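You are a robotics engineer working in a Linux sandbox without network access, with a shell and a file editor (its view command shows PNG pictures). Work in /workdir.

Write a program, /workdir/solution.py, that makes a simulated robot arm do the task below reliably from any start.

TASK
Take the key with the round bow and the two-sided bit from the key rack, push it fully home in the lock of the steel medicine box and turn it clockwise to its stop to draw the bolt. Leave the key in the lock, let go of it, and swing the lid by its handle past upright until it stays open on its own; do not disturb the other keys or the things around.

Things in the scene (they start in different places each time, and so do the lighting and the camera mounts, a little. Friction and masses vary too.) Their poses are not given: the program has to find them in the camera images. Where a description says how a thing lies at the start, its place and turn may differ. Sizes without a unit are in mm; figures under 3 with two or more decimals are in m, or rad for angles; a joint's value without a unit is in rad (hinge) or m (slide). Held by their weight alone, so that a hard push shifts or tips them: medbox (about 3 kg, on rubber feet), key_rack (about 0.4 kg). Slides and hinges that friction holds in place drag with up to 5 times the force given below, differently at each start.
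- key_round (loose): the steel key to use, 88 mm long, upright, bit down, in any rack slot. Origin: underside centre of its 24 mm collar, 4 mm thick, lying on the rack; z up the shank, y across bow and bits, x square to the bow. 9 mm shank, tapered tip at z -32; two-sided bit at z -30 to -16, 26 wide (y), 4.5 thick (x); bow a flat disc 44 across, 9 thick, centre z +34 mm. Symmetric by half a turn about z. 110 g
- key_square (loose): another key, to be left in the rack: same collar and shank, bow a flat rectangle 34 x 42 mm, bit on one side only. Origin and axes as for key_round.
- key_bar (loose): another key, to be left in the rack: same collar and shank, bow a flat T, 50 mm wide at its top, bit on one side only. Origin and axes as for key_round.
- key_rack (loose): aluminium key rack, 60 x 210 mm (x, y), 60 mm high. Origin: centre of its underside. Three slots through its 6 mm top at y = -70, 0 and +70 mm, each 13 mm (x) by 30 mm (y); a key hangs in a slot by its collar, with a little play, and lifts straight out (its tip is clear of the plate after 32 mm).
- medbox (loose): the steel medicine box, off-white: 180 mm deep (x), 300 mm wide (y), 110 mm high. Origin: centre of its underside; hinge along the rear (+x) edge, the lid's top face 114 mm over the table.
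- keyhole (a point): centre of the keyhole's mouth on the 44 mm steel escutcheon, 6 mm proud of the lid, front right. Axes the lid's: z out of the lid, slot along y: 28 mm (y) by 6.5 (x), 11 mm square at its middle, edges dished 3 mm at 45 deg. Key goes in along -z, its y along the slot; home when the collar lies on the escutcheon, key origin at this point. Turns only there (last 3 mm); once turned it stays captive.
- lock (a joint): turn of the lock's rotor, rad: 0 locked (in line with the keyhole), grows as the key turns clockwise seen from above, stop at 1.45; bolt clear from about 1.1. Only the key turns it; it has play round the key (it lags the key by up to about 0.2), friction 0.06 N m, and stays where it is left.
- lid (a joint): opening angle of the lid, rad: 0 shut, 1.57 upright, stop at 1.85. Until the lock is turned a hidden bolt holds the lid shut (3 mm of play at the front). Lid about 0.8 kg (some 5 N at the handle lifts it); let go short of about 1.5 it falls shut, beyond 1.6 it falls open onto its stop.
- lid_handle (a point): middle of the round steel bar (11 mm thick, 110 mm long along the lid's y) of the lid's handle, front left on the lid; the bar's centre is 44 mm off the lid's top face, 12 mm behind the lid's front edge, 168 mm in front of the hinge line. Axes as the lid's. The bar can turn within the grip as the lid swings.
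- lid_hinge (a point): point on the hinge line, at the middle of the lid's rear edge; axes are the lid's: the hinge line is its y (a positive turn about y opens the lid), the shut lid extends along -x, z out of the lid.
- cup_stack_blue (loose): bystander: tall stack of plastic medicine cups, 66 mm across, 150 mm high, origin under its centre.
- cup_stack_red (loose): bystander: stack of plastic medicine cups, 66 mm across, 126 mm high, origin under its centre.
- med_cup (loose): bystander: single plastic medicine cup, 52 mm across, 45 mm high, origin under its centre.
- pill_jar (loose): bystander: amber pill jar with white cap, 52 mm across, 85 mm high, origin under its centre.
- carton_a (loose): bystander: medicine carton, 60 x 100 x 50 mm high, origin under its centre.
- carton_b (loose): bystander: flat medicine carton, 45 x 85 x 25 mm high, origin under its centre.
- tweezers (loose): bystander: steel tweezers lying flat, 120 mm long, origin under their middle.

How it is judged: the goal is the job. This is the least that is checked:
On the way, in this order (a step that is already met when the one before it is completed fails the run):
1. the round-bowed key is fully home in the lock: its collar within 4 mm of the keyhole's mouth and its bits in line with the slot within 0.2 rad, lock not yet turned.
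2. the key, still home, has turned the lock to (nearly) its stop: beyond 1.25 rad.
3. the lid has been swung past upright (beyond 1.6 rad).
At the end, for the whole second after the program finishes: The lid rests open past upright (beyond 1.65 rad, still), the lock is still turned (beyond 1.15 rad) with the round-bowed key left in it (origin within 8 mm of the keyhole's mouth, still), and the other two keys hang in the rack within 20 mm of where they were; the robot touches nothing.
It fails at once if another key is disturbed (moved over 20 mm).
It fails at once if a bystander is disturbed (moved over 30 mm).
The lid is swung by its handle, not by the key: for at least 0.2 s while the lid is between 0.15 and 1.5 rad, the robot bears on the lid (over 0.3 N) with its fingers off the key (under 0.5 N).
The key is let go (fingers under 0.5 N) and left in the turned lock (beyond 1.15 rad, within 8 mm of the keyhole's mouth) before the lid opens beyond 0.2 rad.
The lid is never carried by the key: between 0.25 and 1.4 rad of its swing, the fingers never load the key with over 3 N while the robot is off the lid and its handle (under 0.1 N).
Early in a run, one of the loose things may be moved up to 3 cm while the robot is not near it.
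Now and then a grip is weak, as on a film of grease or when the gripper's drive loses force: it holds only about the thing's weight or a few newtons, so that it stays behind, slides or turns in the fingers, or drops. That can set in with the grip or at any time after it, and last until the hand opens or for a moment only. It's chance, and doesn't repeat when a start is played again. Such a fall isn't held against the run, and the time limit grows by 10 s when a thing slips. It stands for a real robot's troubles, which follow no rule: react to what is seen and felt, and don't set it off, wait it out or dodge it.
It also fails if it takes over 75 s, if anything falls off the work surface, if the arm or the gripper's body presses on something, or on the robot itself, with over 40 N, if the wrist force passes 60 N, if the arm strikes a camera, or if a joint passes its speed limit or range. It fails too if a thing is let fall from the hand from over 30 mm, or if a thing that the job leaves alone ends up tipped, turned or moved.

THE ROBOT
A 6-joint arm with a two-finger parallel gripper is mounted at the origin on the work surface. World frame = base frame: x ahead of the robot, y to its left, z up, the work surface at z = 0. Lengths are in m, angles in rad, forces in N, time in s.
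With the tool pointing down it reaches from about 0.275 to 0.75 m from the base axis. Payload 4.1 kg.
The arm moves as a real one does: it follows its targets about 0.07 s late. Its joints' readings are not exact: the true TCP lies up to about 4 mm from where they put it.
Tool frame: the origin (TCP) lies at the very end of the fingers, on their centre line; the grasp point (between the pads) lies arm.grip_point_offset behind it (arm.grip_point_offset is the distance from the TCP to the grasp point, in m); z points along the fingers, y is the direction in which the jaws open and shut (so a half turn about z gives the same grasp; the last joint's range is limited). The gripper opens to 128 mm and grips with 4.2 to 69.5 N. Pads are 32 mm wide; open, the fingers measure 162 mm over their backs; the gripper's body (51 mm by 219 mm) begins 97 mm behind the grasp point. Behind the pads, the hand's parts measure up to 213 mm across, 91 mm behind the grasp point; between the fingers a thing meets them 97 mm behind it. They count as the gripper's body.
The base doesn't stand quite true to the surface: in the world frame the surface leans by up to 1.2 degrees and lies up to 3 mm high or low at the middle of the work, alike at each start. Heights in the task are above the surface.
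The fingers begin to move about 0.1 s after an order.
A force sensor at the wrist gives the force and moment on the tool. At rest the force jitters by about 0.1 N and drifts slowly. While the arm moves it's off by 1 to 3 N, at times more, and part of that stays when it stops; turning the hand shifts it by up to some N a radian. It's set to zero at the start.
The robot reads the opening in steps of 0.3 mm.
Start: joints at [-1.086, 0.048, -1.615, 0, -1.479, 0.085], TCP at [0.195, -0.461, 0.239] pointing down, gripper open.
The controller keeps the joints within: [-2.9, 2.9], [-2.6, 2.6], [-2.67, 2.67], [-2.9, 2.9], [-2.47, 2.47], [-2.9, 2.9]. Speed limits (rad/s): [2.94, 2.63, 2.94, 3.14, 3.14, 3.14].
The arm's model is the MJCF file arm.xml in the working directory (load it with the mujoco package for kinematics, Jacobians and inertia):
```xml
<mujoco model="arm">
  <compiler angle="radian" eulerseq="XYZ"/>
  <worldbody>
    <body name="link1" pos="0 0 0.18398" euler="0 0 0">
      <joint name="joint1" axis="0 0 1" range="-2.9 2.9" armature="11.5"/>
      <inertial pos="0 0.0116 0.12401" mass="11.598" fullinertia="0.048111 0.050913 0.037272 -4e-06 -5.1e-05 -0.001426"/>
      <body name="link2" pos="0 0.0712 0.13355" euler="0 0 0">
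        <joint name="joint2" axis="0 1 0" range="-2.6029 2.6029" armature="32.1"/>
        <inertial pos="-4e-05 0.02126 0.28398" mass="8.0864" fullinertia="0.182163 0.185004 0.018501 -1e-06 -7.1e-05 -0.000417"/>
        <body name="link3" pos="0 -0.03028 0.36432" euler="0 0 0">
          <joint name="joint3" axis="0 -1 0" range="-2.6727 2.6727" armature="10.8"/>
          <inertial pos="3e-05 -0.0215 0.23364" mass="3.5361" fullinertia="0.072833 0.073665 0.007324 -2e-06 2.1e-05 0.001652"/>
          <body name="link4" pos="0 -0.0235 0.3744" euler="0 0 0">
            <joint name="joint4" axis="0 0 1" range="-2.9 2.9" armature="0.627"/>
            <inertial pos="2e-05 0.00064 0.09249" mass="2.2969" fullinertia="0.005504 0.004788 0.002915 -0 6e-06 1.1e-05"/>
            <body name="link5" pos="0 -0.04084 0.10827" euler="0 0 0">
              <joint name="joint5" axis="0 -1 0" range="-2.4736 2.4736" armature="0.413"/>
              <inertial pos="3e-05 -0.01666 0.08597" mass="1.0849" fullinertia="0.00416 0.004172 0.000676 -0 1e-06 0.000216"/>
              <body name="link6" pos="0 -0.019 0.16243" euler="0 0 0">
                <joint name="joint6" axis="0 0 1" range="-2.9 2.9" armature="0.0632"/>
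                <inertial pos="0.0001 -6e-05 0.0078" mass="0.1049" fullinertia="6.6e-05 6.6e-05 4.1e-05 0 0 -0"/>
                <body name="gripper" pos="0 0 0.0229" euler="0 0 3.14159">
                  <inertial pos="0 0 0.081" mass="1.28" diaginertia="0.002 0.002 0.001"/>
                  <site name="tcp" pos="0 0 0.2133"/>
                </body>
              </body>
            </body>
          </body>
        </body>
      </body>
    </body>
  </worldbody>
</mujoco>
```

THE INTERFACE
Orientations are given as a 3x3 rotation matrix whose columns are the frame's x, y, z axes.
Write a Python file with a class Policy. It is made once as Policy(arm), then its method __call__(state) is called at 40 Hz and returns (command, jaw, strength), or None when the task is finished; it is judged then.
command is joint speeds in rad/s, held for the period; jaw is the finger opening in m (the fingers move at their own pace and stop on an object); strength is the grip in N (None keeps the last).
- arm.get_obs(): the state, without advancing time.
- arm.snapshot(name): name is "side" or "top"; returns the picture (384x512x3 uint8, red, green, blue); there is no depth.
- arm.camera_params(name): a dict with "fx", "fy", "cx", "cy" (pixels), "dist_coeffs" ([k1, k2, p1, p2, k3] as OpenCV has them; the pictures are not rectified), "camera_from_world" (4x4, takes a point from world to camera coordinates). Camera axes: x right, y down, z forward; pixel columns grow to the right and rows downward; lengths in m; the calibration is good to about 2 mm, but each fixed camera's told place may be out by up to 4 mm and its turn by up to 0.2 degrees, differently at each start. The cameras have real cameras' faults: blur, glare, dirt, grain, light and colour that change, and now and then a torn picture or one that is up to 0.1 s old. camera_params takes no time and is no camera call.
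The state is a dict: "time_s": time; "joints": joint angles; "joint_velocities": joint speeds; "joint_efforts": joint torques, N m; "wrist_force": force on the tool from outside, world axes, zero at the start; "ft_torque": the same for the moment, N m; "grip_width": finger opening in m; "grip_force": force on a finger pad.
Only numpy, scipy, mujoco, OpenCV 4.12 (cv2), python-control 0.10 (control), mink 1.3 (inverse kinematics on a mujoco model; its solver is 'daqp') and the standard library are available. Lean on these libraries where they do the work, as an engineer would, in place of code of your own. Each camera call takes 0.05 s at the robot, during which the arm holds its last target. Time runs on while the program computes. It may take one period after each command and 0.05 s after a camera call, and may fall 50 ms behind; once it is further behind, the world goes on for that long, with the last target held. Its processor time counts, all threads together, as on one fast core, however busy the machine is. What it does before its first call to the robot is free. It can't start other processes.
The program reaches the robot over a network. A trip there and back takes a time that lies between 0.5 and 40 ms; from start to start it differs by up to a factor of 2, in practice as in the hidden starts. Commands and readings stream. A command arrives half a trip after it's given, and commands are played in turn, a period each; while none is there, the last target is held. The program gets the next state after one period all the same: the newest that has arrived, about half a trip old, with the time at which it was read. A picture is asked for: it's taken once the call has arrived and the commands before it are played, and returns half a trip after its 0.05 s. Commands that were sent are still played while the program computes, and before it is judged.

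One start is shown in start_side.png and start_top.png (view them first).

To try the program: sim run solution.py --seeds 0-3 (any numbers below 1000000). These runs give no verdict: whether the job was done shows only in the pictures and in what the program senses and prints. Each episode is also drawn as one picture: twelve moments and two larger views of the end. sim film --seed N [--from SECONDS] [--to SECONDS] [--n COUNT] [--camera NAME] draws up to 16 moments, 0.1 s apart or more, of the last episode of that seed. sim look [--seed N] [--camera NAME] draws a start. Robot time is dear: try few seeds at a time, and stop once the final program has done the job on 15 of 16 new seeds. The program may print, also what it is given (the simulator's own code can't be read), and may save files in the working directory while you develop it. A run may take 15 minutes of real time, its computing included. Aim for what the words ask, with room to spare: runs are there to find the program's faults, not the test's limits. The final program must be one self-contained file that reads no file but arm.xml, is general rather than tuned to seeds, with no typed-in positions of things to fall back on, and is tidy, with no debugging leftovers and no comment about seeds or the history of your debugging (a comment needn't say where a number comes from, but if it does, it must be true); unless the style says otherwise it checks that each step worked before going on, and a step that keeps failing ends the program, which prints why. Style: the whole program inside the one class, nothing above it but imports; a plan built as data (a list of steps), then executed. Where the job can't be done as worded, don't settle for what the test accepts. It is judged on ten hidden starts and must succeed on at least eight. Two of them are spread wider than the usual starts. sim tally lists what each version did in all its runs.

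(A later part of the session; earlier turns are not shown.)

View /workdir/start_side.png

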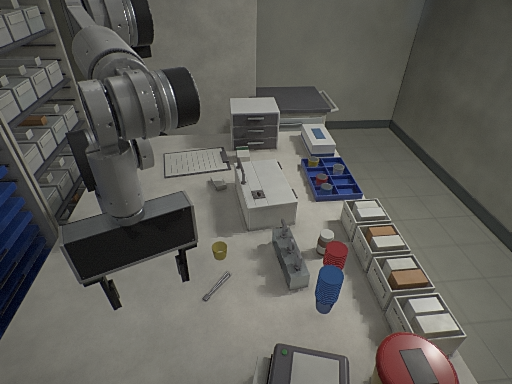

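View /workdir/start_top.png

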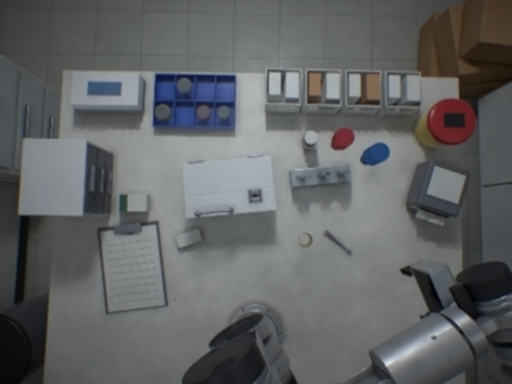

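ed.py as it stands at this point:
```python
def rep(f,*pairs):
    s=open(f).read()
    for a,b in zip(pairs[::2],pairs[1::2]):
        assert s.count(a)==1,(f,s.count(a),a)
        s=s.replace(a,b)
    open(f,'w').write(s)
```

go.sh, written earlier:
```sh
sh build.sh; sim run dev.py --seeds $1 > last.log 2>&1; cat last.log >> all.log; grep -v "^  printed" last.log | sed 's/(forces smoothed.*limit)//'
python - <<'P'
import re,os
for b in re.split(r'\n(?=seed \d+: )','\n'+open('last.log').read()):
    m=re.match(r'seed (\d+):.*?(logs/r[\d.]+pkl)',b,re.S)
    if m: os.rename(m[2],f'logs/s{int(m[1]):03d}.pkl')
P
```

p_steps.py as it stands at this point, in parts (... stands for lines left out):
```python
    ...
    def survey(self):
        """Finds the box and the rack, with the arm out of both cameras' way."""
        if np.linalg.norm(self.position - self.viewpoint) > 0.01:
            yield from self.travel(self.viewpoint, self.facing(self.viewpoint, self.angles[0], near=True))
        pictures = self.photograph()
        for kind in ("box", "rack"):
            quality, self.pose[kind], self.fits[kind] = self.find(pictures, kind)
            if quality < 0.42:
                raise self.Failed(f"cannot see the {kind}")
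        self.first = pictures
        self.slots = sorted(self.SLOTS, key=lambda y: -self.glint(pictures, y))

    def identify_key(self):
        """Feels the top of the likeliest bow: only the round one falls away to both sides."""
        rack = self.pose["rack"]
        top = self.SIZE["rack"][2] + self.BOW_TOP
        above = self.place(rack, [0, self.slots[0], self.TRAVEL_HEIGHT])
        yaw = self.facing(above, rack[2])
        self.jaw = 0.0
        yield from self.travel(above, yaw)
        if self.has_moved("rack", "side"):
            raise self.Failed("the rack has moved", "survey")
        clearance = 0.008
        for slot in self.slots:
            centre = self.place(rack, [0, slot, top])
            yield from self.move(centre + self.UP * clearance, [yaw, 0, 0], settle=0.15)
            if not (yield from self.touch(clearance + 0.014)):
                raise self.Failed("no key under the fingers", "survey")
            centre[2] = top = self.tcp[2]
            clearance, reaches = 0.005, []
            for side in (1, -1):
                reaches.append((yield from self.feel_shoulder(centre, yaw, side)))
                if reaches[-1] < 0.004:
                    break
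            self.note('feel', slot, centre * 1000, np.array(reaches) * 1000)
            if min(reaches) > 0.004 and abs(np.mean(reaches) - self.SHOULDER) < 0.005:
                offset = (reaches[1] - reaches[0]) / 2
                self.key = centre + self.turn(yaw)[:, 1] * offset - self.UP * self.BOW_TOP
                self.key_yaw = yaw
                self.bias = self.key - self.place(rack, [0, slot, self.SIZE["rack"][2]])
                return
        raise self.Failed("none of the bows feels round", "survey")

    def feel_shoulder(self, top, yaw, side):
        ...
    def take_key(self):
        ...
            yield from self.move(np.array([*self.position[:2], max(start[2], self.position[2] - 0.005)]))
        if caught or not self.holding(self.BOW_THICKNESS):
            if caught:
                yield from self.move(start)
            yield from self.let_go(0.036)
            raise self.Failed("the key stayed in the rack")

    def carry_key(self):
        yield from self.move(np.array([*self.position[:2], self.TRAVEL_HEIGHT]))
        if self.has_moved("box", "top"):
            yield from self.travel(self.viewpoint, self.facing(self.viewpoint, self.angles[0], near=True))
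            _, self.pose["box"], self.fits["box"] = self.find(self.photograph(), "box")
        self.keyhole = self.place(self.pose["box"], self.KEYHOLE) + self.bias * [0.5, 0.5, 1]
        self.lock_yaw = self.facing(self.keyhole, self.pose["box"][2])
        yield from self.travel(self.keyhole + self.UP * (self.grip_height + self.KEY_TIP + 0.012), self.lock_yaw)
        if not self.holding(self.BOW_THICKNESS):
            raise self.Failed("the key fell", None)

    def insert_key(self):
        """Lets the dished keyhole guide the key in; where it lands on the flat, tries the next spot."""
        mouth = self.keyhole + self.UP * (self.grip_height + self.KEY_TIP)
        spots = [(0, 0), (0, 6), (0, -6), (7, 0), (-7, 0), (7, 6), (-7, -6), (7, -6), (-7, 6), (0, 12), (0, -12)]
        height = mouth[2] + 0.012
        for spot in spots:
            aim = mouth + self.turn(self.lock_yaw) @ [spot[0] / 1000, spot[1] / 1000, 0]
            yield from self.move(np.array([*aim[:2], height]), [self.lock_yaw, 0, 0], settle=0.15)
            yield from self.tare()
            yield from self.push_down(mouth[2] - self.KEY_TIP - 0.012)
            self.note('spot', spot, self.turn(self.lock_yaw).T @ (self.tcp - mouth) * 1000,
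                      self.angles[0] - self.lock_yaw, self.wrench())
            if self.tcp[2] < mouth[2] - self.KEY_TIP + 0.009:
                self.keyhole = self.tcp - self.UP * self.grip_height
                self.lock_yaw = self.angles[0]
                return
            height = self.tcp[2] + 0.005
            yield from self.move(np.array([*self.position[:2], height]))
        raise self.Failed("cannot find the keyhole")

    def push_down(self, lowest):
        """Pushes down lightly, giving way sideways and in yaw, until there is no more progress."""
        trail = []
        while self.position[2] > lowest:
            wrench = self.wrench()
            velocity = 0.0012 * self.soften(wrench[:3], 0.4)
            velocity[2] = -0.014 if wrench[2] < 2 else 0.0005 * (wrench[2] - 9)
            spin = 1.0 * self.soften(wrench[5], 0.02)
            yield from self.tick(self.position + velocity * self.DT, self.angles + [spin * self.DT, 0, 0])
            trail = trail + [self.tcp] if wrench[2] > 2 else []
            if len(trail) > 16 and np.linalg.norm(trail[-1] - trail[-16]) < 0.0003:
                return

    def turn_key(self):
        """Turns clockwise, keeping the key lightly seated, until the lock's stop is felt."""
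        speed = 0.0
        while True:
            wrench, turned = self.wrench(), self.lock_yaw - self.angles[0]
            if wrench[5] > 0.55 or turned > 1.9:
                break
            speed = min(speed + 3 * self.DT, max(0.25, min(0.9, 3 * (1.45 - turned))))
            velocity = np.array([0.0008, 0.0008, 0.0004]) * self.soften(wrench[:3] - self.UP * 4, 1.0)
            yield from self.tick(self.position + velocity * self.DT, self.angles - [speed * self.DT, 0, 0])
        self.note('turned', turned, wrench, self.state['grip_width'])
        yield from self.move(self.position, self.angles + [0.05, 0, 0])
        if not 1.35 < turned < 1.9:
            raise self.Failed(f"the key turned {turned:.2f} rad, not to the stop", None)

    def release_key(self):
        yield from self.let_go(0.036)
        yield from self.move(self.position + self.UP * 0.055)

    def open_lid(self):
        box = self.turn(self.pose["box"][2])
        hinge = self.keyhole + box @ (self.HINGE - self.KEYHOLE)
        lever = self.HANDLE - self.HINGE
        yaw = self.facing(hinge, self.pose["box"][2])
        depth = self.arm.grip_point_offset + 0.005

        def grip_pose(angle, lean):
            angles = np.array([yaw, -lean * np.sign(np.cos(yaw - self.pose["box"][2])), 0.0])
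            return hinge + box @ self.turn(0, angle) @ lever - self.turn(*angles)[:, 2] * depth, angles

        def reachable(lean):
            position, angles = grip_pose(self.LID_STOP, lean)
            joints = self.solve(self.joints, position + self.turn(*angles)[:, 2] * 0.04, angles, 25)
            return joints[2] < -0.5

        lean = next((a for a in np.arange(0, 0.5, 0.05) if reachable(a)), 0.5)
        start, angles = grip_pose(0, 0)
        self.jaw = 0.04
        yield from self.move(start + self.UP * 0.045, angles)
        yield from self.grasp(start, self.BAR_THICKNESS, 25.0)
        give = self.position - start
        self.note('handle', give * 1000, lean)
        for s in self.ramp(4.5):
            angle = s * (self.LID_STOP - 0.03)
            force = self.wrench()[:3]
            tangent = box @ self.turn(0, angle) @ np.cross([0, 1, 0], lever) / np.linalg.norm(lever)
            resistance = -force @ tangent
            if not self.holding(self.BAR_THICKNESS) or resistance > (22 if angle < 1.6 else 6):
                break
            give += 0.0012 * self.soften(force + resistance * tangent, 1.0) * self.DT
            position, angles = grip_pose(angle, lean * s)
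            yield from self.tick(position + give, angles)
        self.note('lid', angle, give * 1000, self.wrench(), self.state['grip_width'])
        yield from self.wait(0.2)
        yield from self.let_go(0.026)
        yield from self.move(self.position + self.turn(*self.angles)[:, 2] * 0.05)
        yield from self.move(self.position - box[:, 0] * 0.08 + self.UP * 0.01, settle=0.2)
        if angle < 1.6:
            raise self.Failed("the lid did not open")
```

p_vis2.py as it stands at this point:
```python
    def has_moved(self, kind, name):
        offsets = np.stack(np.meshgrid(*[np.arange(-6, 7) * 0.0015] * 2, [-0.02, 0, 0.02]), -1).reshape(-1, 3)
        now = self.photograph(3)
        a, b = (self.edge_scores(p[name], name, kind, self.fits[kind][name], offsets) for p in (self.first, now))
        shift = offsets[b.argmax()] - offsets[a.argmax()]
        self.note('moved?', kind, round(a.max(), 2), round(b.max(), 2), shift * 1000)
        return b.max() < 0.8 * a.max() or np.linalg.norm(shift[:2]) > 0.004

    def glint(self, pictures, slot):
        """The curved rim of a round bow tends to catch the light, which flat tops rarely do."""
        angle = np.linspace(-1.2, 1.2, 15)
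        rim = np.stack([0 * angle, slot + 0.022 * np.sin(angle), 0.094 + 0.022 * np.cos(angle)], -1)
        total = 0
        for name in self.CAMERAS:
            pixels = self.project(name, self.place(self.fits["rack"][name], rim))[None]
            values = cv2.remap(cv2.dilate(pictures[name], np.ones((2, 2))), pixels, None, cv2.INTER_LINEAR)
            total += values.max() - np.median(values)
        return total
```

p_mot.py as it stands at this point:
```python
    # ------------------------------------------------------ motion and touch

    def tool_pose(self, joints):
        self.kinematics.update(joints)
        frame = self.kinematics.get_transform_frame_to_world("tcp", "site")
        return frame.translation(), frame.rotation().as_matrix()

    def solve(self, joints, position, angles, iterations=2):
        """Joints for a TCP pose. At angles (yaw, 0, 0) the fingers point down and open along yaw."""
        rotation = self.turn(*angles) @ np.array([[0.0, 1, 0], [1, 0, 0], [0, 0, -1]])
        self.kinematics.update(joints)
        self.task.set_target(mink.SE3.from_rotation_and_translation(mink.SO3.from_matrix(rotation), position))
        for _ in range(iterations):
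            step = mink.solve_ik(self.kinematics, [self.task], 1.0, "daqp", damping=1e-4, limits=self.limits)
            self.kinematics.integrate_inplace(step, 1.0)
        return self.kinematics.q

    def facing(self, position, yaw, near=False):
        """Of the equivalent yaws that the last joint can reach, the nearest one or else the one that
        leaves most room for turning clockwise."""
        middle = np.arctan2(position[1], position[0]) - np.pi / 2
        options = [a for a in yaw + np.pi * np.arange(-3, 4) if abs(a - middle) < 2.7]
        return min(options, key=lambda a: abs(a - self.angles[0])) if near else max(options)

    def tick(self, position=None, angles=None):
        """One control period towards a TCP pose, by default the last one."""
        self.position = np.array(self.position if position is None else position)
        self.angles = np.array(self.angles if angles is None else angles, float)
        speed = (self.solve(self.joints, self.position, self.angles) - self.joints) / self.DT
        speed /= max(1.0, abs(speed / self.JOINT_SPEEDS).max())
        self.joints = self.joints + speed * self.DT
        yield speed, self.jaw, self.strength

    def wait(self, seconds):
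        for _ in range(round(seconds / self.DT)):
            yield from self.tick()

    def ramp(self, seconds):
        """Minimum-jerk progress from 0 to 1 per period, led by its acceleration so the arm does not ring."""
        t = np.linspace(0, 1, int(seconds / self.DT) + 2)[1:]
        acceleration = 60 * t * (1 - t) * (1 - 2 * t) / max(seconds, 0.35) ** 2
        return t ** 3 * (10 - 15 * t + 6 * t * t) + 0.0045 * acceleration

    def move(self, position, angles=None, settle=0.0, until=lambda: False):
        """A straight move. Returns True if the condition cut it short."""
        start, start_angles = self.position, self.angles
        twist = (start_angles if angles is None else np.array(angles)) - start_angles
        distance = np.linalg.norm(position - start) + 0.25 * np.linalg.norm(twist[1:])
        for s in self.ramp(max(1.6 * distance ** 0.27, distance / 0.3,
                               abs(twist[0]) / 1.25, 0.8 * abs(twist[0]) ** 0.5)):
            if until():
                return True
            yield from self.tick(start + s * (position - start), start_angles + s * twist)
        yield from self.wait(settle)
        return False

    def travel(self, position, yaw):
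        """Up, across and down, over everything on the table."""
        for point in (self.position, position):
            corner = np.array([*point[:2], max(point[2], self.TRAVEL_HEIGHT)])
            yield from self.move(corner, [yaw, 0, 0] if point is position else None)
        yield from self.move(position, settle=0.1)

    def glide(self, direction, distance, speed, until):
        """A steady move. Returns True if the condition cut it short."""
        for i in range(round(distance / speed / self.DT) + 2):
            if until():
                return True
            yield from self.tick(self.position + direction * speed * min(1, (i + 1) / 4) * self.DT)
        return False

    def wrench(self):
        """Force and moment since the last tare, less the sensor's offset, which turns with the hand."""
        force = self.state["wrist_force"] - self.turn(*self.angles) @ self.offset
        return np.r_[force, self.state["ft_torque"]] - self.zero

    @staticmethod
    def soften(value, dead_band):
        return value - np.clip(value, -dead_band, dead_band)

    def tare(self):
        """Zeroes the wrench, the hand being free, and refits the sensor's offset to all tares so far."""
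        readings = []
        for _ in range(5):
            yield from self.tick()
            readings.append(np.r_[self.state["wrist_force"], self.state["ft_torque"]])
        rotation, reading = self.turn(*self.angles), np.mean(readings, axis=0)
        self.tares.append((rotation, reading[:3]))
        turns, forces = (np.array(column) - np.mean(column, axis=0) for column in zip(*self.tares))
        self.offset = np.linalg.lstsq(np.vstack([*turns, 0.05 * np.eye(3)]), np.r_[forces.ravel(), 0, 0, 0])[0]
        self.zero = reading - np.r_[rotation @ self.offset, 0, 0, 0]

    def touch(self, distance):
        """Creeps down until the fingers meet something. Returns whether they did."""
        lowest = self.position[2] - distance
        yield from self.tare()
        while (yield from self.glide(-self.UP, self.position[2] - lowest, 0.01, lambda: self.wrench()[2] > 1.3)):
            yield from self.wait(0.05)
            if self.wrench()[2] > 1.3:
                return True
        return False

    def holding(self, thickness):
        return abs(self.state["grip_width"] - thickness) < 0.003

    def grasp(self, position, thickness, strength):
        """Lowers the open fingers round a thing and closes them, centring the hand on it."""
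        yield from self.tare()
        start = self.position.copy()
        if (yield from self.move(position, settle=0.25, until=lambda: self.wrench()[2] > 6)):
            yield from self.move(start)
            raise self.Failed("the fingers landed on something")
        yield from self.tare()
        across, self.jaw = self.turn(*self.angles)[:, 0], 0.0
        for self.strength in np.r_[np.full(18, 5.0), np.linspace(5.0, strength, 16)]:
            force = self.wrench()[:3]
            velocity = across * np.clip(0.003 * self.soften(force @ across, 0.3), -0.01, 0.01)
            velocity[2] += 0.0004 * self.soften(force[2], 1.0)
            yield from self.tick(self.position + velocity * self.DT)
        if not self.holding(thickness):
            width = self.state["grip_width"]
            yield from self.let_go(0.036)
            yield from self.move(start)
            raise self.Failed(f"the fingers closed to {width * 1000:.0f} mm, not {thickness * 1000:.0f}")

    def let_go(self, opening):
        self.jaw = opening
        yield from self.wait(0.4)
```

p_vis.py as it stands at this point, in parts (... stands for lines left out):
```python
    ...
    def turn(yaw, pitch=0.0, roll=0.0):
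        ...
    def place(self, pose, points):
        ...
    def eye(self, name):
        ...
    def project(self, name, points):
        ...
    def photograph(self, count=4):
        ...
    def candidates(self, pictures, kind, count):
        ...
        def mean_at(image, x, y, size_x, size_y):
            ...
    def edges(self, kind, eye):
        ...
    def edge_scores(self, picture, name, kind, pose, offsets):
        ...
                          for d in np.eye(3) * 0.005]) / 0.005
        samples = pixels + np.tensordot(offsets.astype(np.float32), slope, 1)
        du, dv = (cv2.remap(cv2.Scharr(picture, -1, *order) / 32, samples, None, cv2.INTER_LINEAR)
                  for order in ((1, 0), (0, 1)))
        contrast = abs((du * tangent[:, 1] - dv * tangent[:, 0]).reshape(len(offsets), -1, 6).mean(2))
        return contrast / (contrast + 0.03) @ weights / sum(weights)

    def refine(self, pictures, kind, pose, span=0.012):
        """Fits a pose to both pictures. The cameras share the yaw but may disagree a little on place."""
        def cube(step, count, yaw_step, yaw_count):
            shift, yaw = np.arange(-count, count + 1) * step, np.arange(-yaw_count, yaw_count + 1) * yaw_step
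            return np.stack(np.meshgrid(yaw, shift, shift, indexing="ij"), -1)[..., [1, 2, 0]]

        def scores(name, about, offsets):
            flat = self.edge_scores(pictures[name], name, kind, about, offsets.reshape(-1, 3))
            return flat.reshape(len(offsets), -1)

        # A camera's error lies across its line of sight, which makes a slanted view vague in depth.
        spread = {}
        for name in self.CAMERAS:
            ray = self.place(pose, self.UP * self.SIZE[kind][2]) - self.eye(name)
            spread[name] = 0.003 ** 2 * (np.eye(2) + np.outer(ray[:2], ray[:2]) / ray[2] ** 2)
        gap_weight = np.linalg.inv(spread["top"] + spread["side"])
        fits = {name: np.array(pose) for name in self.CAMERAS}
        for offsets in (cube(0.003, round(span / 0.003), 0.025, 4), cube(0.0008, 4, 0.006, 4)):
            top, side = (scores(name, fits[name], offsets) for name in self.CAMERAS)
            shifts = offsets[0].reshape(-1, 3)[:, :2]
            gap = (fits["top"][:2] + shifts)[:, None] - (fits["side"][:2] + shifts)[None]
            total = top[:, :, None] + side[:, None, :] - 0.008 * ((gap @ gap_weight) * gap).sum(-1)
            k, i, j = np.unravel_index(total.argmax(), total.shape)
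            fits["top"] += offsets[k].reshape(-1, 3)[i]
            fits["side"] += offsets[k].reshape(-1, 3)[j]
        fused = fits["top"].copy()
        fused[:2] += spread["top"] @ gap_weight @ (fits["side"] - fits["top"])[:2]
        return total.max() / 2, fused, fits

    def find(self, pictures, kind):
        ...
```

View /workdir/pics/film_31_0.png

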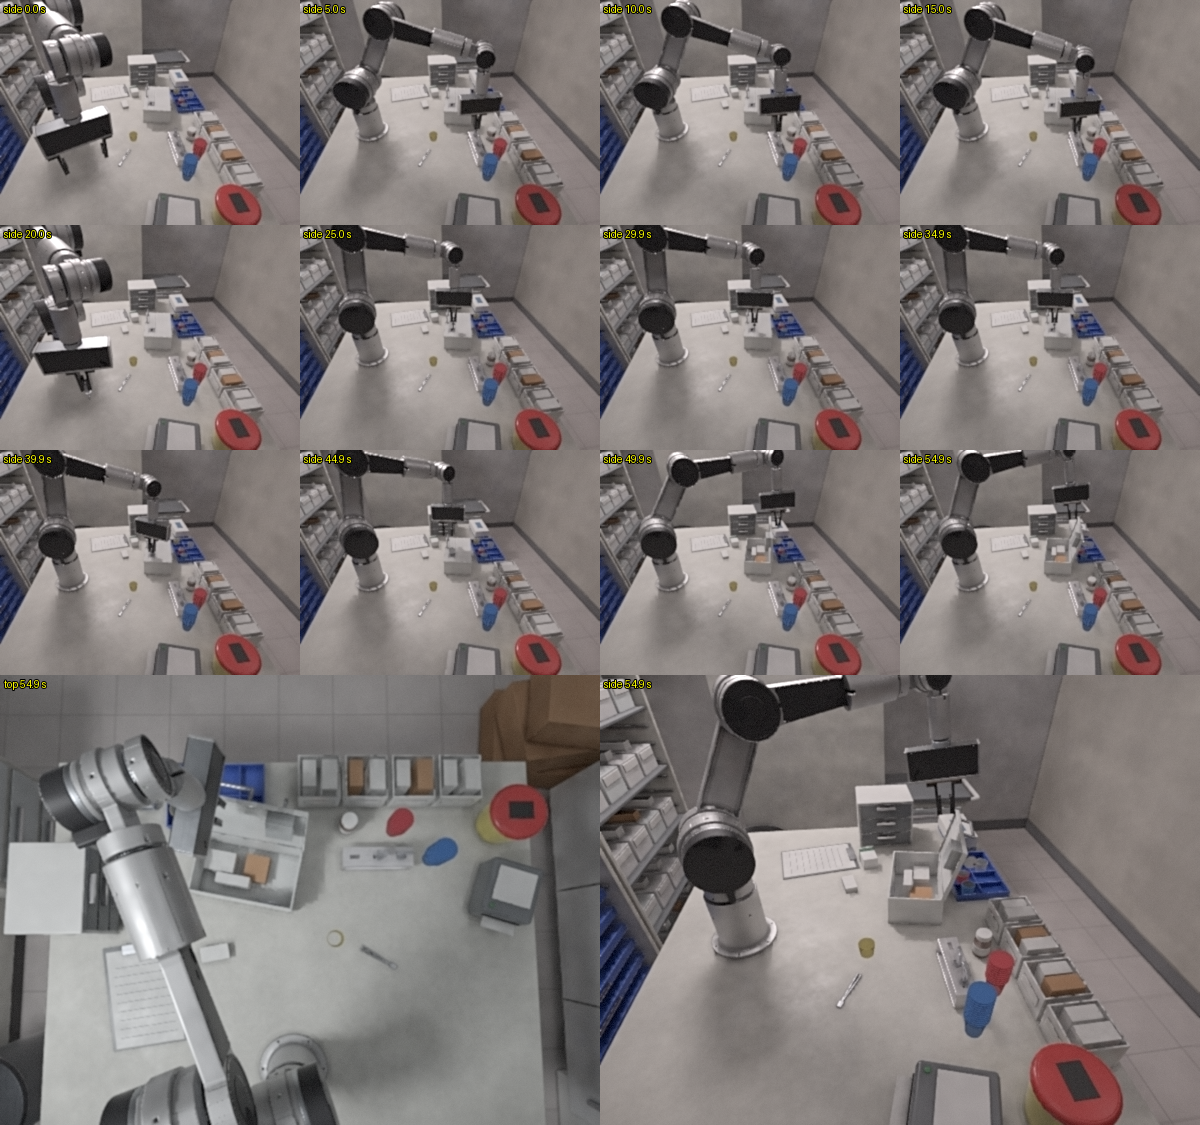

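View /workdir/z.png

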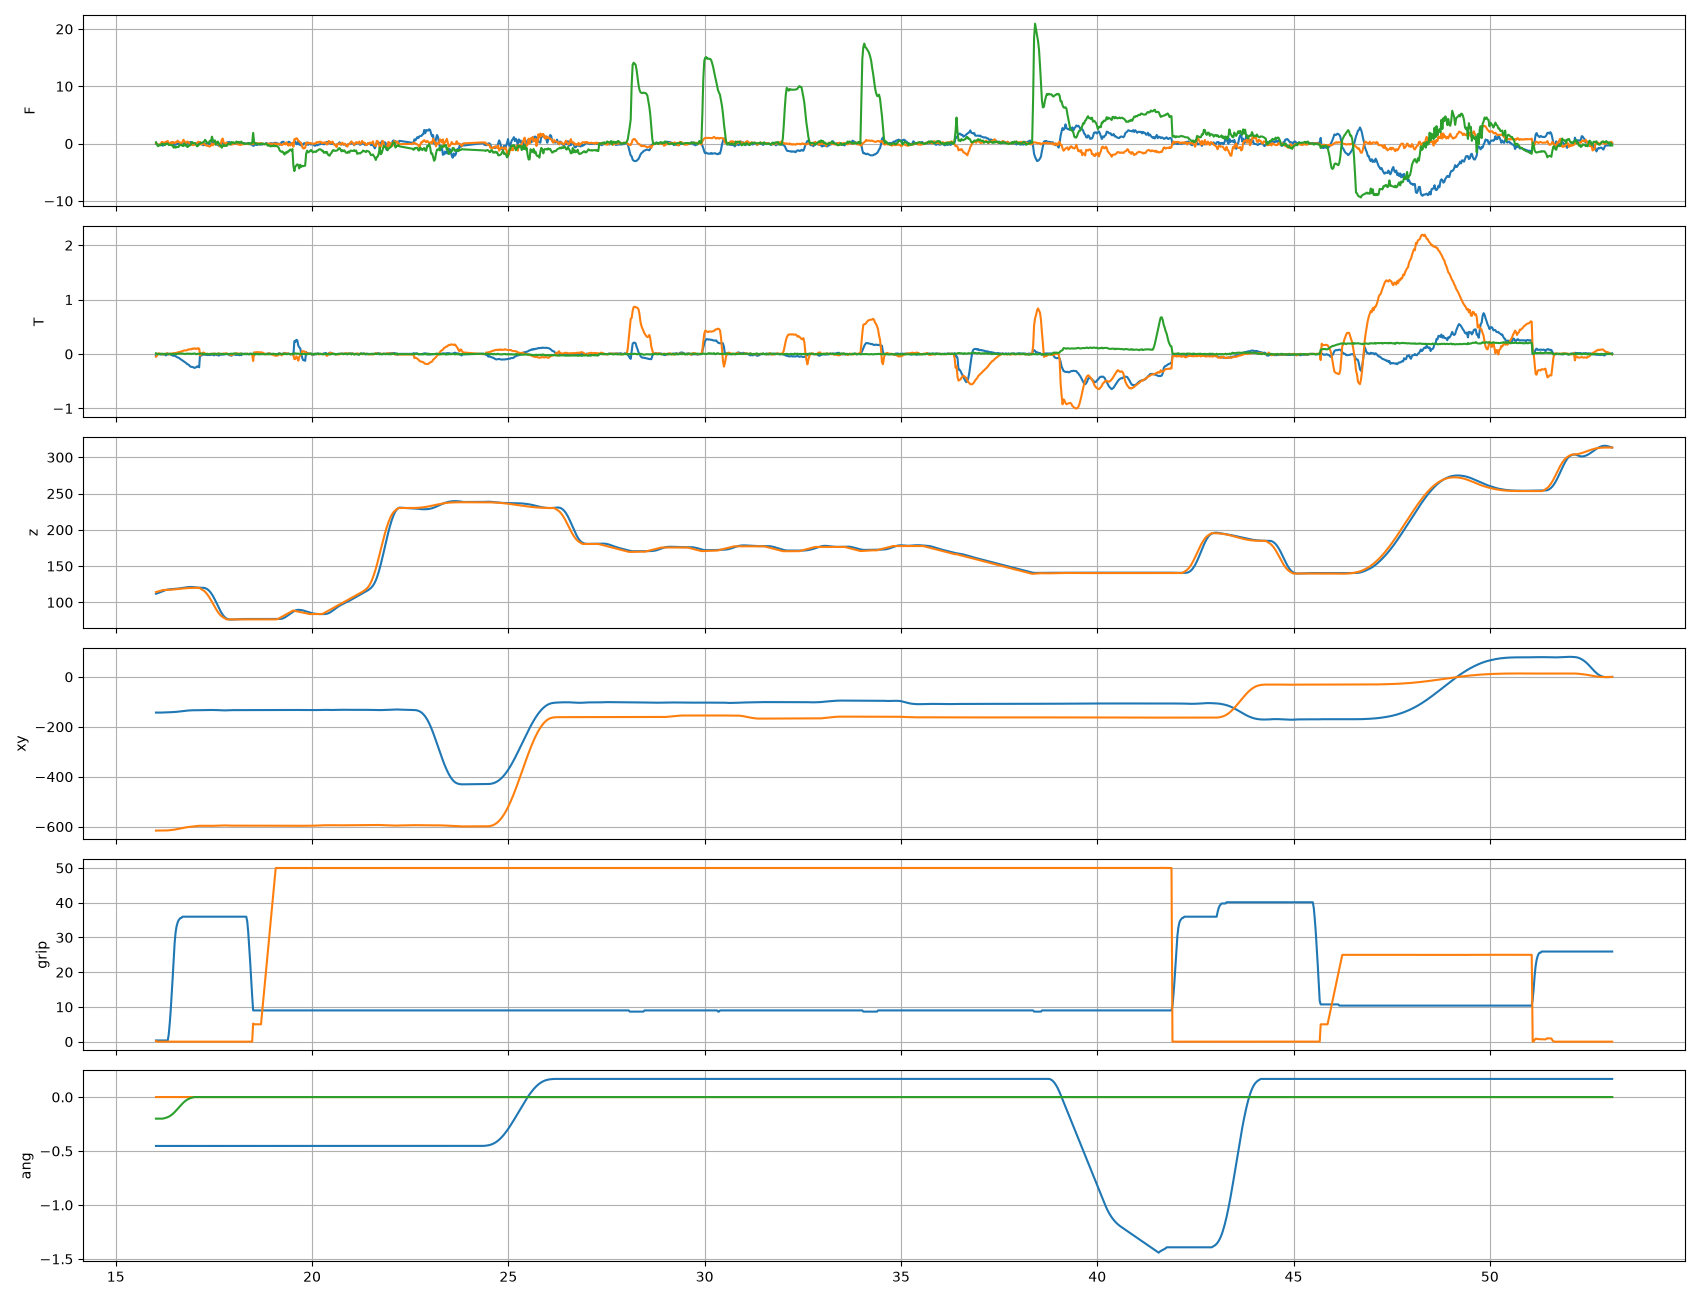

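```bash
cd /workdir; cat > shots.py <<'E'
import sys,pickle,cv2,numpy as np
rows=[]
for s in sys.argv[1:]:
    S=pickle.load(open(f'logs/s{int(s):03d}.pkl','rb'))['shots']; d={}
    for t,n,im in S: d[t,n]=im
    r=[cv2.putText(im[40:340,110:430,::-1].copy(),f'{s} {t:.1f}',(3,15),0,.5,(0,255,255)) for (t,n),im in d.items()][:12]
    while len(r)%6: r.append(r[0]*0)
    rows+=[np.hstack(r[i:i+6]) for i in range(0,len(r),6)]
cv2.imwrite('z.png',np.vstack(rows))
E
python shots.py 0 1
```

View /workdir/z.png

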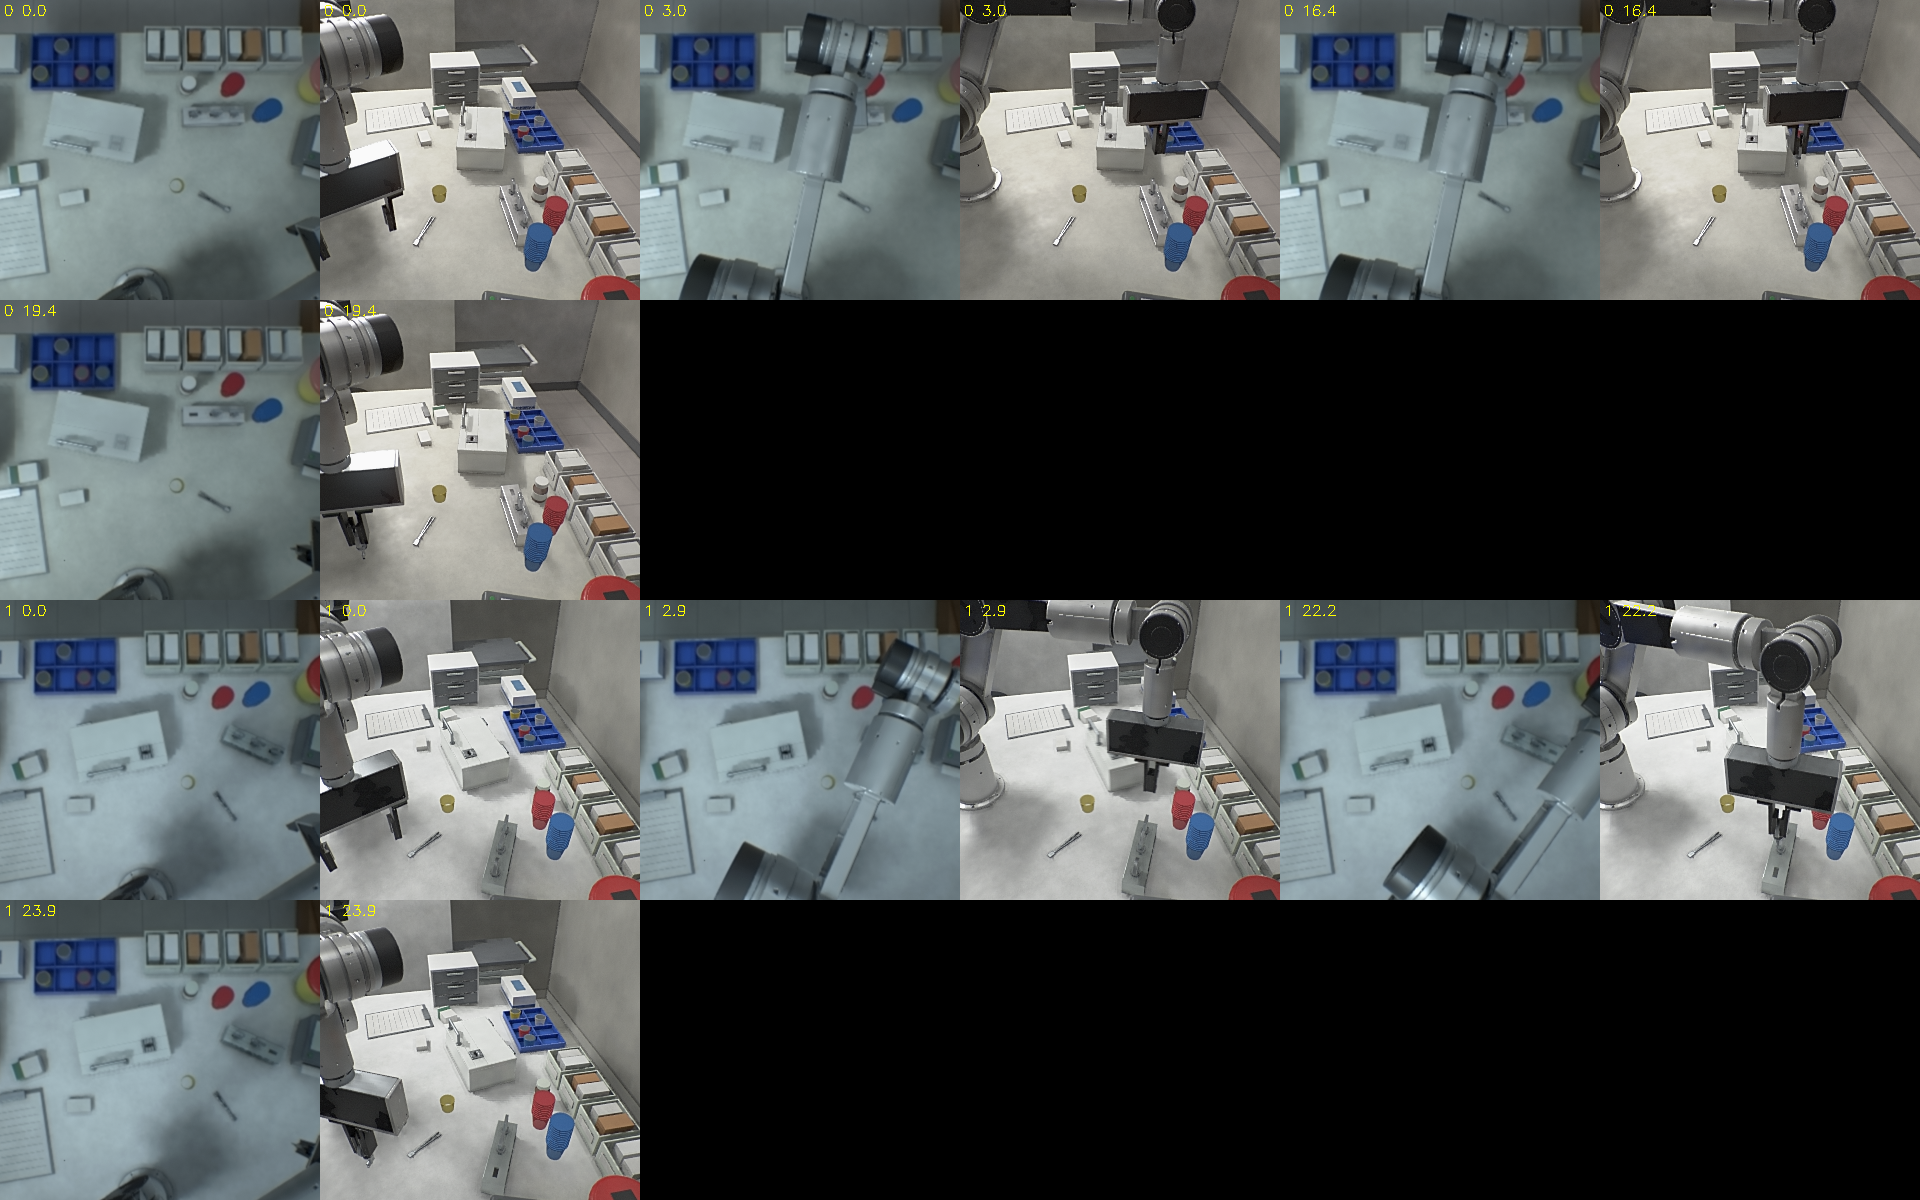

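```bash
cd /workdir; python - <<'E'
from ed import rep
import re
s=open('p_steps.py').read()
a=s.index('    def carry_key'); b=s.index('    def open_lid')
s=s[:a]+'''    def carry_key(self):
        yield from self.move(np.array([*self.position[:2], self.TRAVEL_HEIGHT]))
        if not self.track("box", "top"):
            yield from self.stand_back()
            _, self.pose["box"], self.fits["box"] = self.find(self.photograph(), "box")
        self.keyhole = self.place(self.pose["box"], self.KEYHOLE) + self.bias * [0.5, 0.5, 0.5]
        self.lock_yaw = self.facing(self.keyhole, self.pose["box"][2])
        yield from self.travel(self.keyhole + self.UP * (self.grip_height + self.KEY_TIP + 0.035), self.lock_yaw)
        if not self.holding(self.BOW_THICKNESS):
            raise self.Failed("the key fell", None)

    def sink(self, x, y):
        """How far the key sinks into the dished keyhole when it is x, y off centre and sticks (all in mm).
        The tapered tip goes first; 2 mm later the bit meets the escutcheon."""
        x, y = abs(x), abs(y)
        tip = np.clip(np.maximum(7.25 - np.maximum(x, y), np.minimum(5 - x, 15.75 - y)), 0, 2)
        return tip + np.clip(4 - np.maximum(x, y), 0, 3)

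    def insert_key(self):
        """Tries the likeliest spot. The height at which a miss lands updates the belief about the hole."""
        mouth = self.keyhole + self.UP * (self.grip_height + self.KEY_TIP)
        frame = self.turn(self.lock_yaw) / 1000
        x, y = np.meshgrid(np.arange(-18.0, 18.1, 0.5), np.arange(-18.0, 18.1, 0.5), indexing="ij")
        belief = (1 + (x * x + y * y) / 60) ** -3
        flats = []
        yield from self.tare()
        yield from self.glide(-self.UP, self.position[2] - mouth[2] - 0.009, 0.025, lambda: self.wrench()[2] > 2)
        for _ in range(14):
            yield from self.push_down(mouth[2] - self.KEY_TIP - 0.012)
            landed = np.linalg.solve(frame, self.tcp - mouth)
            self.note('spot', landed, self.angles[0] - self.lock_yaw, self.wrench())
            if not self.holding(self.BOW_THICKNESS):
                raise self.Failed("the key fell", None)
            if landed[2] < -12:
                self.note('keyhole', (self.tcp - self.UP * self.grip_height - self.place(self.pose['box'], self.KEYHOLE))*1000, self.bias*1000)
                self.keyhole = self.tcp - self.UP * self.grip_height
                self.lock_yaw = self.angles[0]
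                return
            # If the hole were at x, y, the escutcheon's face would be at this height; all tries must agree.
            flats.append(landed[2] + self.sink(landed[0] - x, landed[1] - y))
            belief *= np.where(np.maximum(abs(landed[0] - x), abs(landed[1] - y)) < 3, 0.05, 1)
            misfit = (flats - np.median(flats, axis=0)) / 0.4
            chance = cv2.blur(belief * np.prod(np.exp(-misfit ** 2 / 2) + 0.05, axis=0), (11, 11))
            best = np.unravel_index(chance.argmax(), chance.shape)
            height = self.tcp[2] + 0.0045
            yield from self.move(np.array([*self.position[:2], height]))
            aim = mouth + frame @ [x[best], y[best], 0]
            yield from self.move(np.array([*aim[:2], height]), [self.lock_yaw, 0, 0])
        raise self.Failed("cannot find the keyhole", None)

    def push_down(self, lowest):
        """Pushes down lightly, giving way sideways and in yaw, until there is no more progress."""
        trail = []
        while self.position[2] > lowest:
            wrench = self.wrench()
            velocity = 0.0012 * self.soften(wrench[:3], 0.4)
            velocity[2] = -0.014 if wrench[2] < 2 else 0.0005 * (wrench[2] - 9)
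            spin = 1.0 * self.soften(wrench[5], 0.02)
            yield from self.tick(self.position + velocity * self.DT, self.angles + [spin * self.DT, 0, 0])
            trail = trail + [self.tcp] if wrench[2] > 2 else []
            if len(trail) > 16 and np.linalg.norm(trail[-1] - trail[-13]) < 0.0003:
                return

    def turn_key(self):
        """Turns clockwise, keeping the key lightly seated, until the lock's stop is felt."""
        speed = 0.0
        while True:
            wrench, turned = self.wrench(), self.lock_yaw - self.angles[0]
            if wrench[5] > 0.65 or turned > 1.9 or not self.holding(self.BOW_THICKNESS):
                break
            speed = min(speed + 3 * self.DT, max(0.3, min(0.9, 3 * (1.55 - turned))))
            velocity = np.array([0.0008, 0.0008, 0.0004]) * self.soften(wrench[:3] - self.UP * 4, 1.0)
            yield from self.tick(self.position + velocity * self.DT, self.angles - [speed * self.DT, 0, 0])
        self.note('turned', turned, wrench, self.state['grip_width'])
        at_stop = self.holding(self.BOW_THICKNESS) and 1.45 < turned < 1.9
        yield from self.move(self.position, self.angles + [0.06, 0, 0])
        if not at_stop:
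            raise self.Failed(f"the key turned {turned:.2f} rad, not to the stop", None)

    def release_key(self):
        yield from self.let_go(0.04)
        yield from self.move(self.position + self.UP * 0.055)

'''+s[b:]
open('p_steps.py','w').write(s)
rep('p_steps.py','''            yield from self.travel(self.viewpoint, self.facing(self.viewpoint, self.angles[0], near=True))
        pictures''','''            yield from self.stand_back()
        pictures''','''        if self.has_moved("rack", "side"):
            raise self.Failed("the rack has moved", "survey")
''','''        if not self.track("rack", "side") or np.linalg.norm((self.pose["rack"] - rack)[:2]) > 0.005:
            raise self.Failed("the rack has moved", "survey")
''',"        self.first = pictures\n","        self.reference = pictures, dict(self.pose)\n",
'''        if angle < 1.6:''','''        self.photograph(3)
        if angle < 1.6:''')
rep('p_mot.py','    def glide(','''    def stand_back(self):
        yield from self.travel(self.viewpoint, self.facing(self.viewpoint, self.angles[0], near=True))

    def glide(''')
s=open('p_vis2.py').read(); b=s.index('    def glint')
s='''    def track(self, kind, name):
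        """Follows a thing that may have been nudged since the survey, with the one camera that the arm
        leaves a clear view. Returns False if it no longer shows as it did."""
        before, surveyed = self.reference
        matches = []
        for pictures, count in ((before, 1), (self.photograph(3, [name]), 12)):
            pose = self.fits[kind][name]
            for offsets in (self.lattice(0.003, count, 0.025, min(count, 5)), self.lattice(0.0006, 5, 0.005, 5)):
                scores = self.edge_scores(pictures[name], name, kind, pose, offsets.reshape(-1, 3))
                pose = pose + offsets.reshape(-1, 3)[scores.argmax()]
            matches.append((scores.max(), pose))
        (old_score, old_pose), (new_score, new_pose) = matches
        self.note('track', kind, round(old_score, 2), round(new_score, 2), (new_pose - old_pose) * 1000)
        if new_score < 0.82 * old_score:
            return False
        shifted = np.linalg.norm((new_pose - old_pose) * [1, 1, 0.1]) > 0.003
        self.pose[kind] = surveyed[kind] + shifted * (new_pose - old_pose)
        return True

'''+s[b:]
open('p_vis2.py','w').write(s)
rep('p_vis.py','''        def cube(step, count, yaw_step, yaw_count):
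            shift, yaw = np.arange(-count, count + 1) * step, np.arange(-yaw_count, yaw_count + 1) * yaw_step
            return np.stack(np.meshgrid(yaw, shift, shift, indexing="ij"), -1)[..., [1, 2, 0]]

''','','(cube(0.003, round(span / 0.003), 0.025, 4), cube(0.0008, 4, 0.006, 4))','(self.lattice(0.003, 4, 0.025, 4), self.lattice(0.0008, 4, 0.006, 4))',', span=0.012','',
'    def refine(','''    @staticmethod
    def lattice(step, count, yaw_step, yaw_count):
        """Offsets (x, y, yaw) on a grid, indexed by yaw first."""
        shift, yaw = np.arange(-count, count + 1) * step, np.arange(-yaw_count, yaw_count + 1) * yaw_step
        return np.stack(np.meshgrid(yaw, shift, shift, indexing="ij"), -1)[..., [1, 2, 0]]

    def refine(''','count=4):','count=4, names=CAMERAS):','''        for name in self.CAMERAS:
            frames''','''        for name in names:
            frames''')
E
sh go.sh 2-9
```

```text
seed 2: ran (40.78 s, 0.28 s of it while the program computed)
  peaks : {'wrist_N': 18.75, 'joint_speed': 0.57}
      3.1 track rack 0.89 0.89 [0.  1.2 0. ]
      11.1 feel 0.0 [ 403.41 -177.48  112.37] [ 8.45 14.  ]
      13.9 bias [-0.66  2.76 -3.63]
      16.2 track box 0.63 0.63 [13.2  8.4  5. ]
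      20.6 spot [ 0.63  0.22 -1.42] 0.0 [-1.18 -0.86  9.02 -0.2   0.26 -0.  ]
      25.1 spot [ -5.85  -1.67 -32.7 ] -0.0007078361371504194 [ 0.52 -0.01  8.08  0.07 -0.1  -0.01]
      25.1 keyhole [-6.36  0.61 -2.51] [-0.66  2.76 -3.63]
      27.6 turned 1.6439165321641198 [ 0.41 -0.96  1.74 -0.12 -0.09  0.66] 0.008996
      32.3 handle [ 1.35 -0.2  -0.2 ] 0.0
      36.8 lid 1.82 [ 2.43 -2.43  4.46] [ 0.47 -0.21 -0.12 -0.1   0.16 -0.27] 0.01038
    Done after 39.2 s
    logs/r1799215621.220.pkl {'box': array([ 497.35,  159.2 , -150.  ]), 'rack': array([ 403.41, -177.48,   25.  ])} [0.0, 0.07, -0.07]
seed 3: ran (43.23 s, 0.27 s of it while the program computed)
  peaks : {'wrist_N': 16.72, 'joint_speed': 0.64}
      2.9 track rack 0.83 0.8 [-0.6 -3.   5. ]
      11.3 feel -0.07 [ 396.89 -450.18  109.79] [ 9.48 14.45]
      14.2 bias [ 0.25  2.48 -6.21]
      16.4 track box 0.7 0.73 [19.8 -8.4 10. ]
      21.1 spot [-1.03  0.06  6.35] 6.938893903907228e-18 [-1.54 -0.41  7.66 -0.16  0.43  0.  ]
      22.6 spot [5.1  0.13 8.29] 0.0 [-0.17  0.86  8.62  0.23  0.04 -0.  ]
      27.5 spot [ -4.99  -0.16 -23.49] -4.662791778042852e-05 [-0.56 -0.08  8.38 -0.06  0.13 -0.01]
      27.5 keyhole [-4.86  0.87  5.4 ] [ 0.25  2.48 -6.21]
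      30.1 turned 1.64391653216412 [-0.65  1.45  2.49  0.5   0.21  0.73] 0.008996
      34.7 handle [ 0.61  0.03 -0.2 ] 0.1
      39.3 lid 1.82 [ 2.32 -1.65  5.79] [-0.63  0.39 -0.07  0.09  0.56 -0.18] 0.01038
    Done after 41.6 s
    logs/r1799215621.133.pkl {'box': array([585.9 , 100.17,  41.  ]), 'rack': array([ 405.5 , -383.79, -127.  ])} [-0.07, 0.07, 0.0]
seed 4: ran (39.09 s, 0.42 s of it while the program computed)
  peaks : {'wrist_N': 19.43, 'joint_speed': 0.58}
      3.1 track rack 0.7 0.68 [ 0.  -3.6 -5. ]
      11.4 feel 0.0 [ 625.67 -322.98  112.  ] [ 9.85 15.28]
      14.3 bias [ 0.35  2.7  -4.  ]
      16.6 track box 0.7 0.65 [ 18.6 -12.  -15. ]
      23.5 spot [ -0.06   0.3  -30.61] 0.00023888923652845562 [ 0.06 -0.21  8.8  -0.09 -0.08  0.  ]
      23.5 keyhole [ 0.17  1.66 -0.61] [ 0.35  2.7  -4.  ]
      26.0 turned 1.6139165321641196 [0.69 0.92 3.92 0.23 0.08 0.68] 0.008996
      30.6 handle [-1.58  0.3  -0.34] 0.05
      35.1 lid 1.82 [-0.71  5.9   3.95] [-1.03  0.17 -1.92  0.21  0.52  0.38] 0.01038
    Done after 37.5 s
    logs/r1799215621.405.pkl {'box': array([ 524.72,  185.87, -189.  ]), 'rack': array([ 625.67, -326.58,  -71.  ])} [0.0, 0.07, -0.07]
seed 5: ran (44.28 s, 0.29 s of it while the program computed)
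  peaks : {'wrist_N': 18.4, 'joint_speed': 0.63}
      3.3 track rack 0.76 0.76 [0.  0.6 5. ]
      11.7 feel -0.07 [ 527.37 -445.01  110.06] [11.5  13.25]
      14.5 bias [-0.43  0.79 -5.94]
    16.3 s, take key: the key stayed in the rack
      18.7 bias [-0.42  0.79 -5.94]
      21.0 track box 0.66 0.65 [-25.2  11.4   0. ]
      28.6 spot [ -2.25   0.23 -30.55] 0.00019745236885509998 [-0.14 -0.25  8.69 -0.08  0.01  0.  ]
      28.6 keyhole [-2.47  0.24 -1.52] [-0.42  0.79 -5.94]
      31.1 turned 1.6289165321641201 [-0.02  0.95  2.29  0.54  0.23  0.67] 0.008996
      35.8 handle [0. 0. 0.] 0.0
      40.3 lid 1.82 [0.45 1.06 5.54] [-0.69  0.49  0.4   0.07  0.49  0.06] 0.01038
    Done after 42.7 s
    logs/r1799215621.135.pkl {'box': array([545.35, 109.76, 170.  ]), 'rack': array([ 507.49, -377.9 ,  288.  ])} [-0.07, 0.07, 0.0]
seed 6: ran (47.81 s, 0.68 s of it while the program computed)
  peaks : {'wrist_N': 18.48, 'joint_speed': 0.6}
      3.0 track rack 0.62 0.63 [ 3.6 25.2 -5. ]
    3.0 s, identify key: the rack has moved
      6.5 track rack 0.61 0.64 [-2.4 -3.6 -5. ]
      14.8 feel -0.07 [ 491.74 -432.99  110.38] [ 8.5  14.82]
      17.7 bias [ 0.7   3.08 -5.62]
      19.9 track box 0.63 0.64 [-0.6  0.  -5. ]
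      25.0 spot [-0.72 -0.13 -0.01] 0.0 [-1.31 -0.62  8.3  -0.14  0.38  0.  ]
      26.6 spot [5.72 0.19 1.97] 0.0 [-0.82 -0.33  8.82 -0.05  0.29 -0.01]
      28.4 spot [-3.16  3.28 -0.19] 0.0 [-0.8  -0.04  8.88  0.07  0.26 -0.  ]
      32.2 spot [ -4.57  -2.93 -29.85] 0.0 [-0.09 -0.11  8.88 -0.02  0.02  0.  ]
      32.2 keyhole [-4.49 -0.91 -0.66] [ 0.7   3.08 -5.62]
      34.7 turned 1.6139165321641198 [ 0.43  1.67  1.79  0.6  -0.06  0.67] 0.008996
      39.3 handle [ 0.6  -0.06 -0.24] 0.15000000000000002
      43.8 lid 1.82 [1.13 0.94 4.8 ] [-1.14  0.3  -1.65  0.12  0.8  -0.04] 0.01038
    Done after 46.2 s
    logs/r1799215683.909.pkl {'box': array([ 582.59,  151.57, -101.  ]), 'rack': array([ 505.57, -368.49, -239.  ])} [-0.07, 0.07, 0.0]
seed 7: ran (43.42 s, 0.33 s of it while the program computed)
  peaks : {'wrist_N': 18.98, 'joint_speed': 0.58}
      3.0 track rack 0.76 0.76 [0. 0. 0.]
      8.0 feel 0.07 [ 627.68 -162.6   113.39] [1.14]
      15.7 feel -0.07 [ 612.73 -301.8   111.3 ] [12.33 11.29]
      18.5 bias [-0.04 -0.52 -4.7 ]
      20.8 track box 0.69 0.69 [-13.8  -8.4   0. ]
      27.8 spot [ -1.14   0.08 -30.78] 0.0005586664744724745 [ 0.07 -0.17  8.82 -0.06  0.03 -0.  ]
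      27.8 keyhole [-1.13 -0.01 -1.13] [-0.04 -0.52 -4.7 ]
      30.3 turned 1.6289165321641197 [ 1.05  0.94  4.67  0.43 -0.25  0.68] 0.008996
      34.9 handle [ 0.24 -0.03 -0.25] 0.1
      39.5 lid 1.82 [1.08 1.77 4.65] [-1.19  0.38 -1.28  0.16  0.7   0.06] 0.01038
    Done after 41.8 s
    logs/r1799215686.079.pkl {'box': array([ 550.16,  193.8 , -145.  ]), 'rack': array([ 620.21, -232.2 , -107.  ])} [0.07, -0.07, 0.0]
seed 8: ran (50.38 s, 0.84 s of it while the program computed)
  peaks : {'wrist_N': 18.31, 'joint_speed': 0.6}
      2.8 track rack 0.71 0.74 [ 11.4  30.  -20. ]
    2.8 s, identify key: the rack has moved
      6.2 track rack 0.66 0.75 [ 11.4  29.4 -20. ]
    6.2 s, identify key: the rack has moved
      9.7 track rack 0.66 0.75 [-0.6  0.   5. ]
      18.1 feel -0.07 [ 507.51 -463.37  110.93] [ 6.79 16.48]
      21.0 bias [ 1.53  4.6  -5.07]
      23.2 track box 0.56 0.58 [ 2.4 -1.2 25. ]
      28.0 spot [ 0.62 -0.1  -0.01] 0.0 [-0.88  0.02  9.02 -0.01  0.24 -0.  ]
      30.8 spot [-7.36  2.11 -4.82] 0.0 [-1.33  0.82  6.96  0.19  0.44 -0.01]
      34.6 spot [ -7.92   3.19 -31.71] 0.0 [-0.18 -0.05  8.88 -0.07 -0.01 -0.01]
      34.6 keyhole [-7.51  4.39 -2.24] [ 1.53  4.6  -5.07]
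      37.2 turned 1.6589165321641202 [-0.08  1.05  2.25  0.39  0.15  0.67] 0.008996
      41.9 handle [ 1.74  0.24 -0.16] 0.0
      46.4 lid 1.82 [ 2.52 -3.37  5.09] [-0.71 -1.19 -0.87 -0.45  0.4  -0.36] 0.01038
    Done after 48.8 s
    logs/r1799215694.590.pkl {'box': array([533.42,  71.12, 135.  ]), 'rack': array([ 532.16, -397.86, -360.  ])} [-0.07, 0.0, 0.07]
seed 9: ran (15.37 s, 1.58 s of it while the program computed)
  peaks : {'wrist_N': 1.62, 'joint_speed': 0.6}
      3.2 track rack 0.7 0.69 [ -2.4 -21.6  -5. ]
    3.2 s, identify key: the rack has moved
      6.7 track rack 0.7 0.68 [ -3.  -26.4  -5. ]
    6.7 s, identify key: the rack has moved
      10.2 track rack 0.7 0.69 [ -2.4 -21.   -5. ]
    10.2 s, identify key: the rack has moved
      13.9 track rack 0.7 0.68 [ -3.  -26.4  -5. ]
    13.9 s, identify key: the rack has moved
    Giving up at 'identify key': the rack has moved
    logs/r1799215735.390.pkl {'box': array([ 579.17,  205.7 , -107.  ]), 'rack': array([ 498.28, -357.9 , -109.  ])} [-0.07, 0.07, 0.0]
seed 2 drawn, picture: /workdir/pics/film_39_2.png
seed 3 drawn, picture: /workdir/pics/film_39_3.png
seed 4 drawn, picture: /workdir/pics/film_39_4.png
seed 5 drawn, picture: /workdir/pics/film_39_5.png
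seed 6 drawn, picture: /workdir/pics/film_39_6.png
seed 7 drawn, picture: /workdir/pics/film_39_7.png
seed 8 drawn, picture: /workdir/pics/film_39_8.png
seed 9 drawn, picture: /workdir/pics/film_39_9.png
8 run
```

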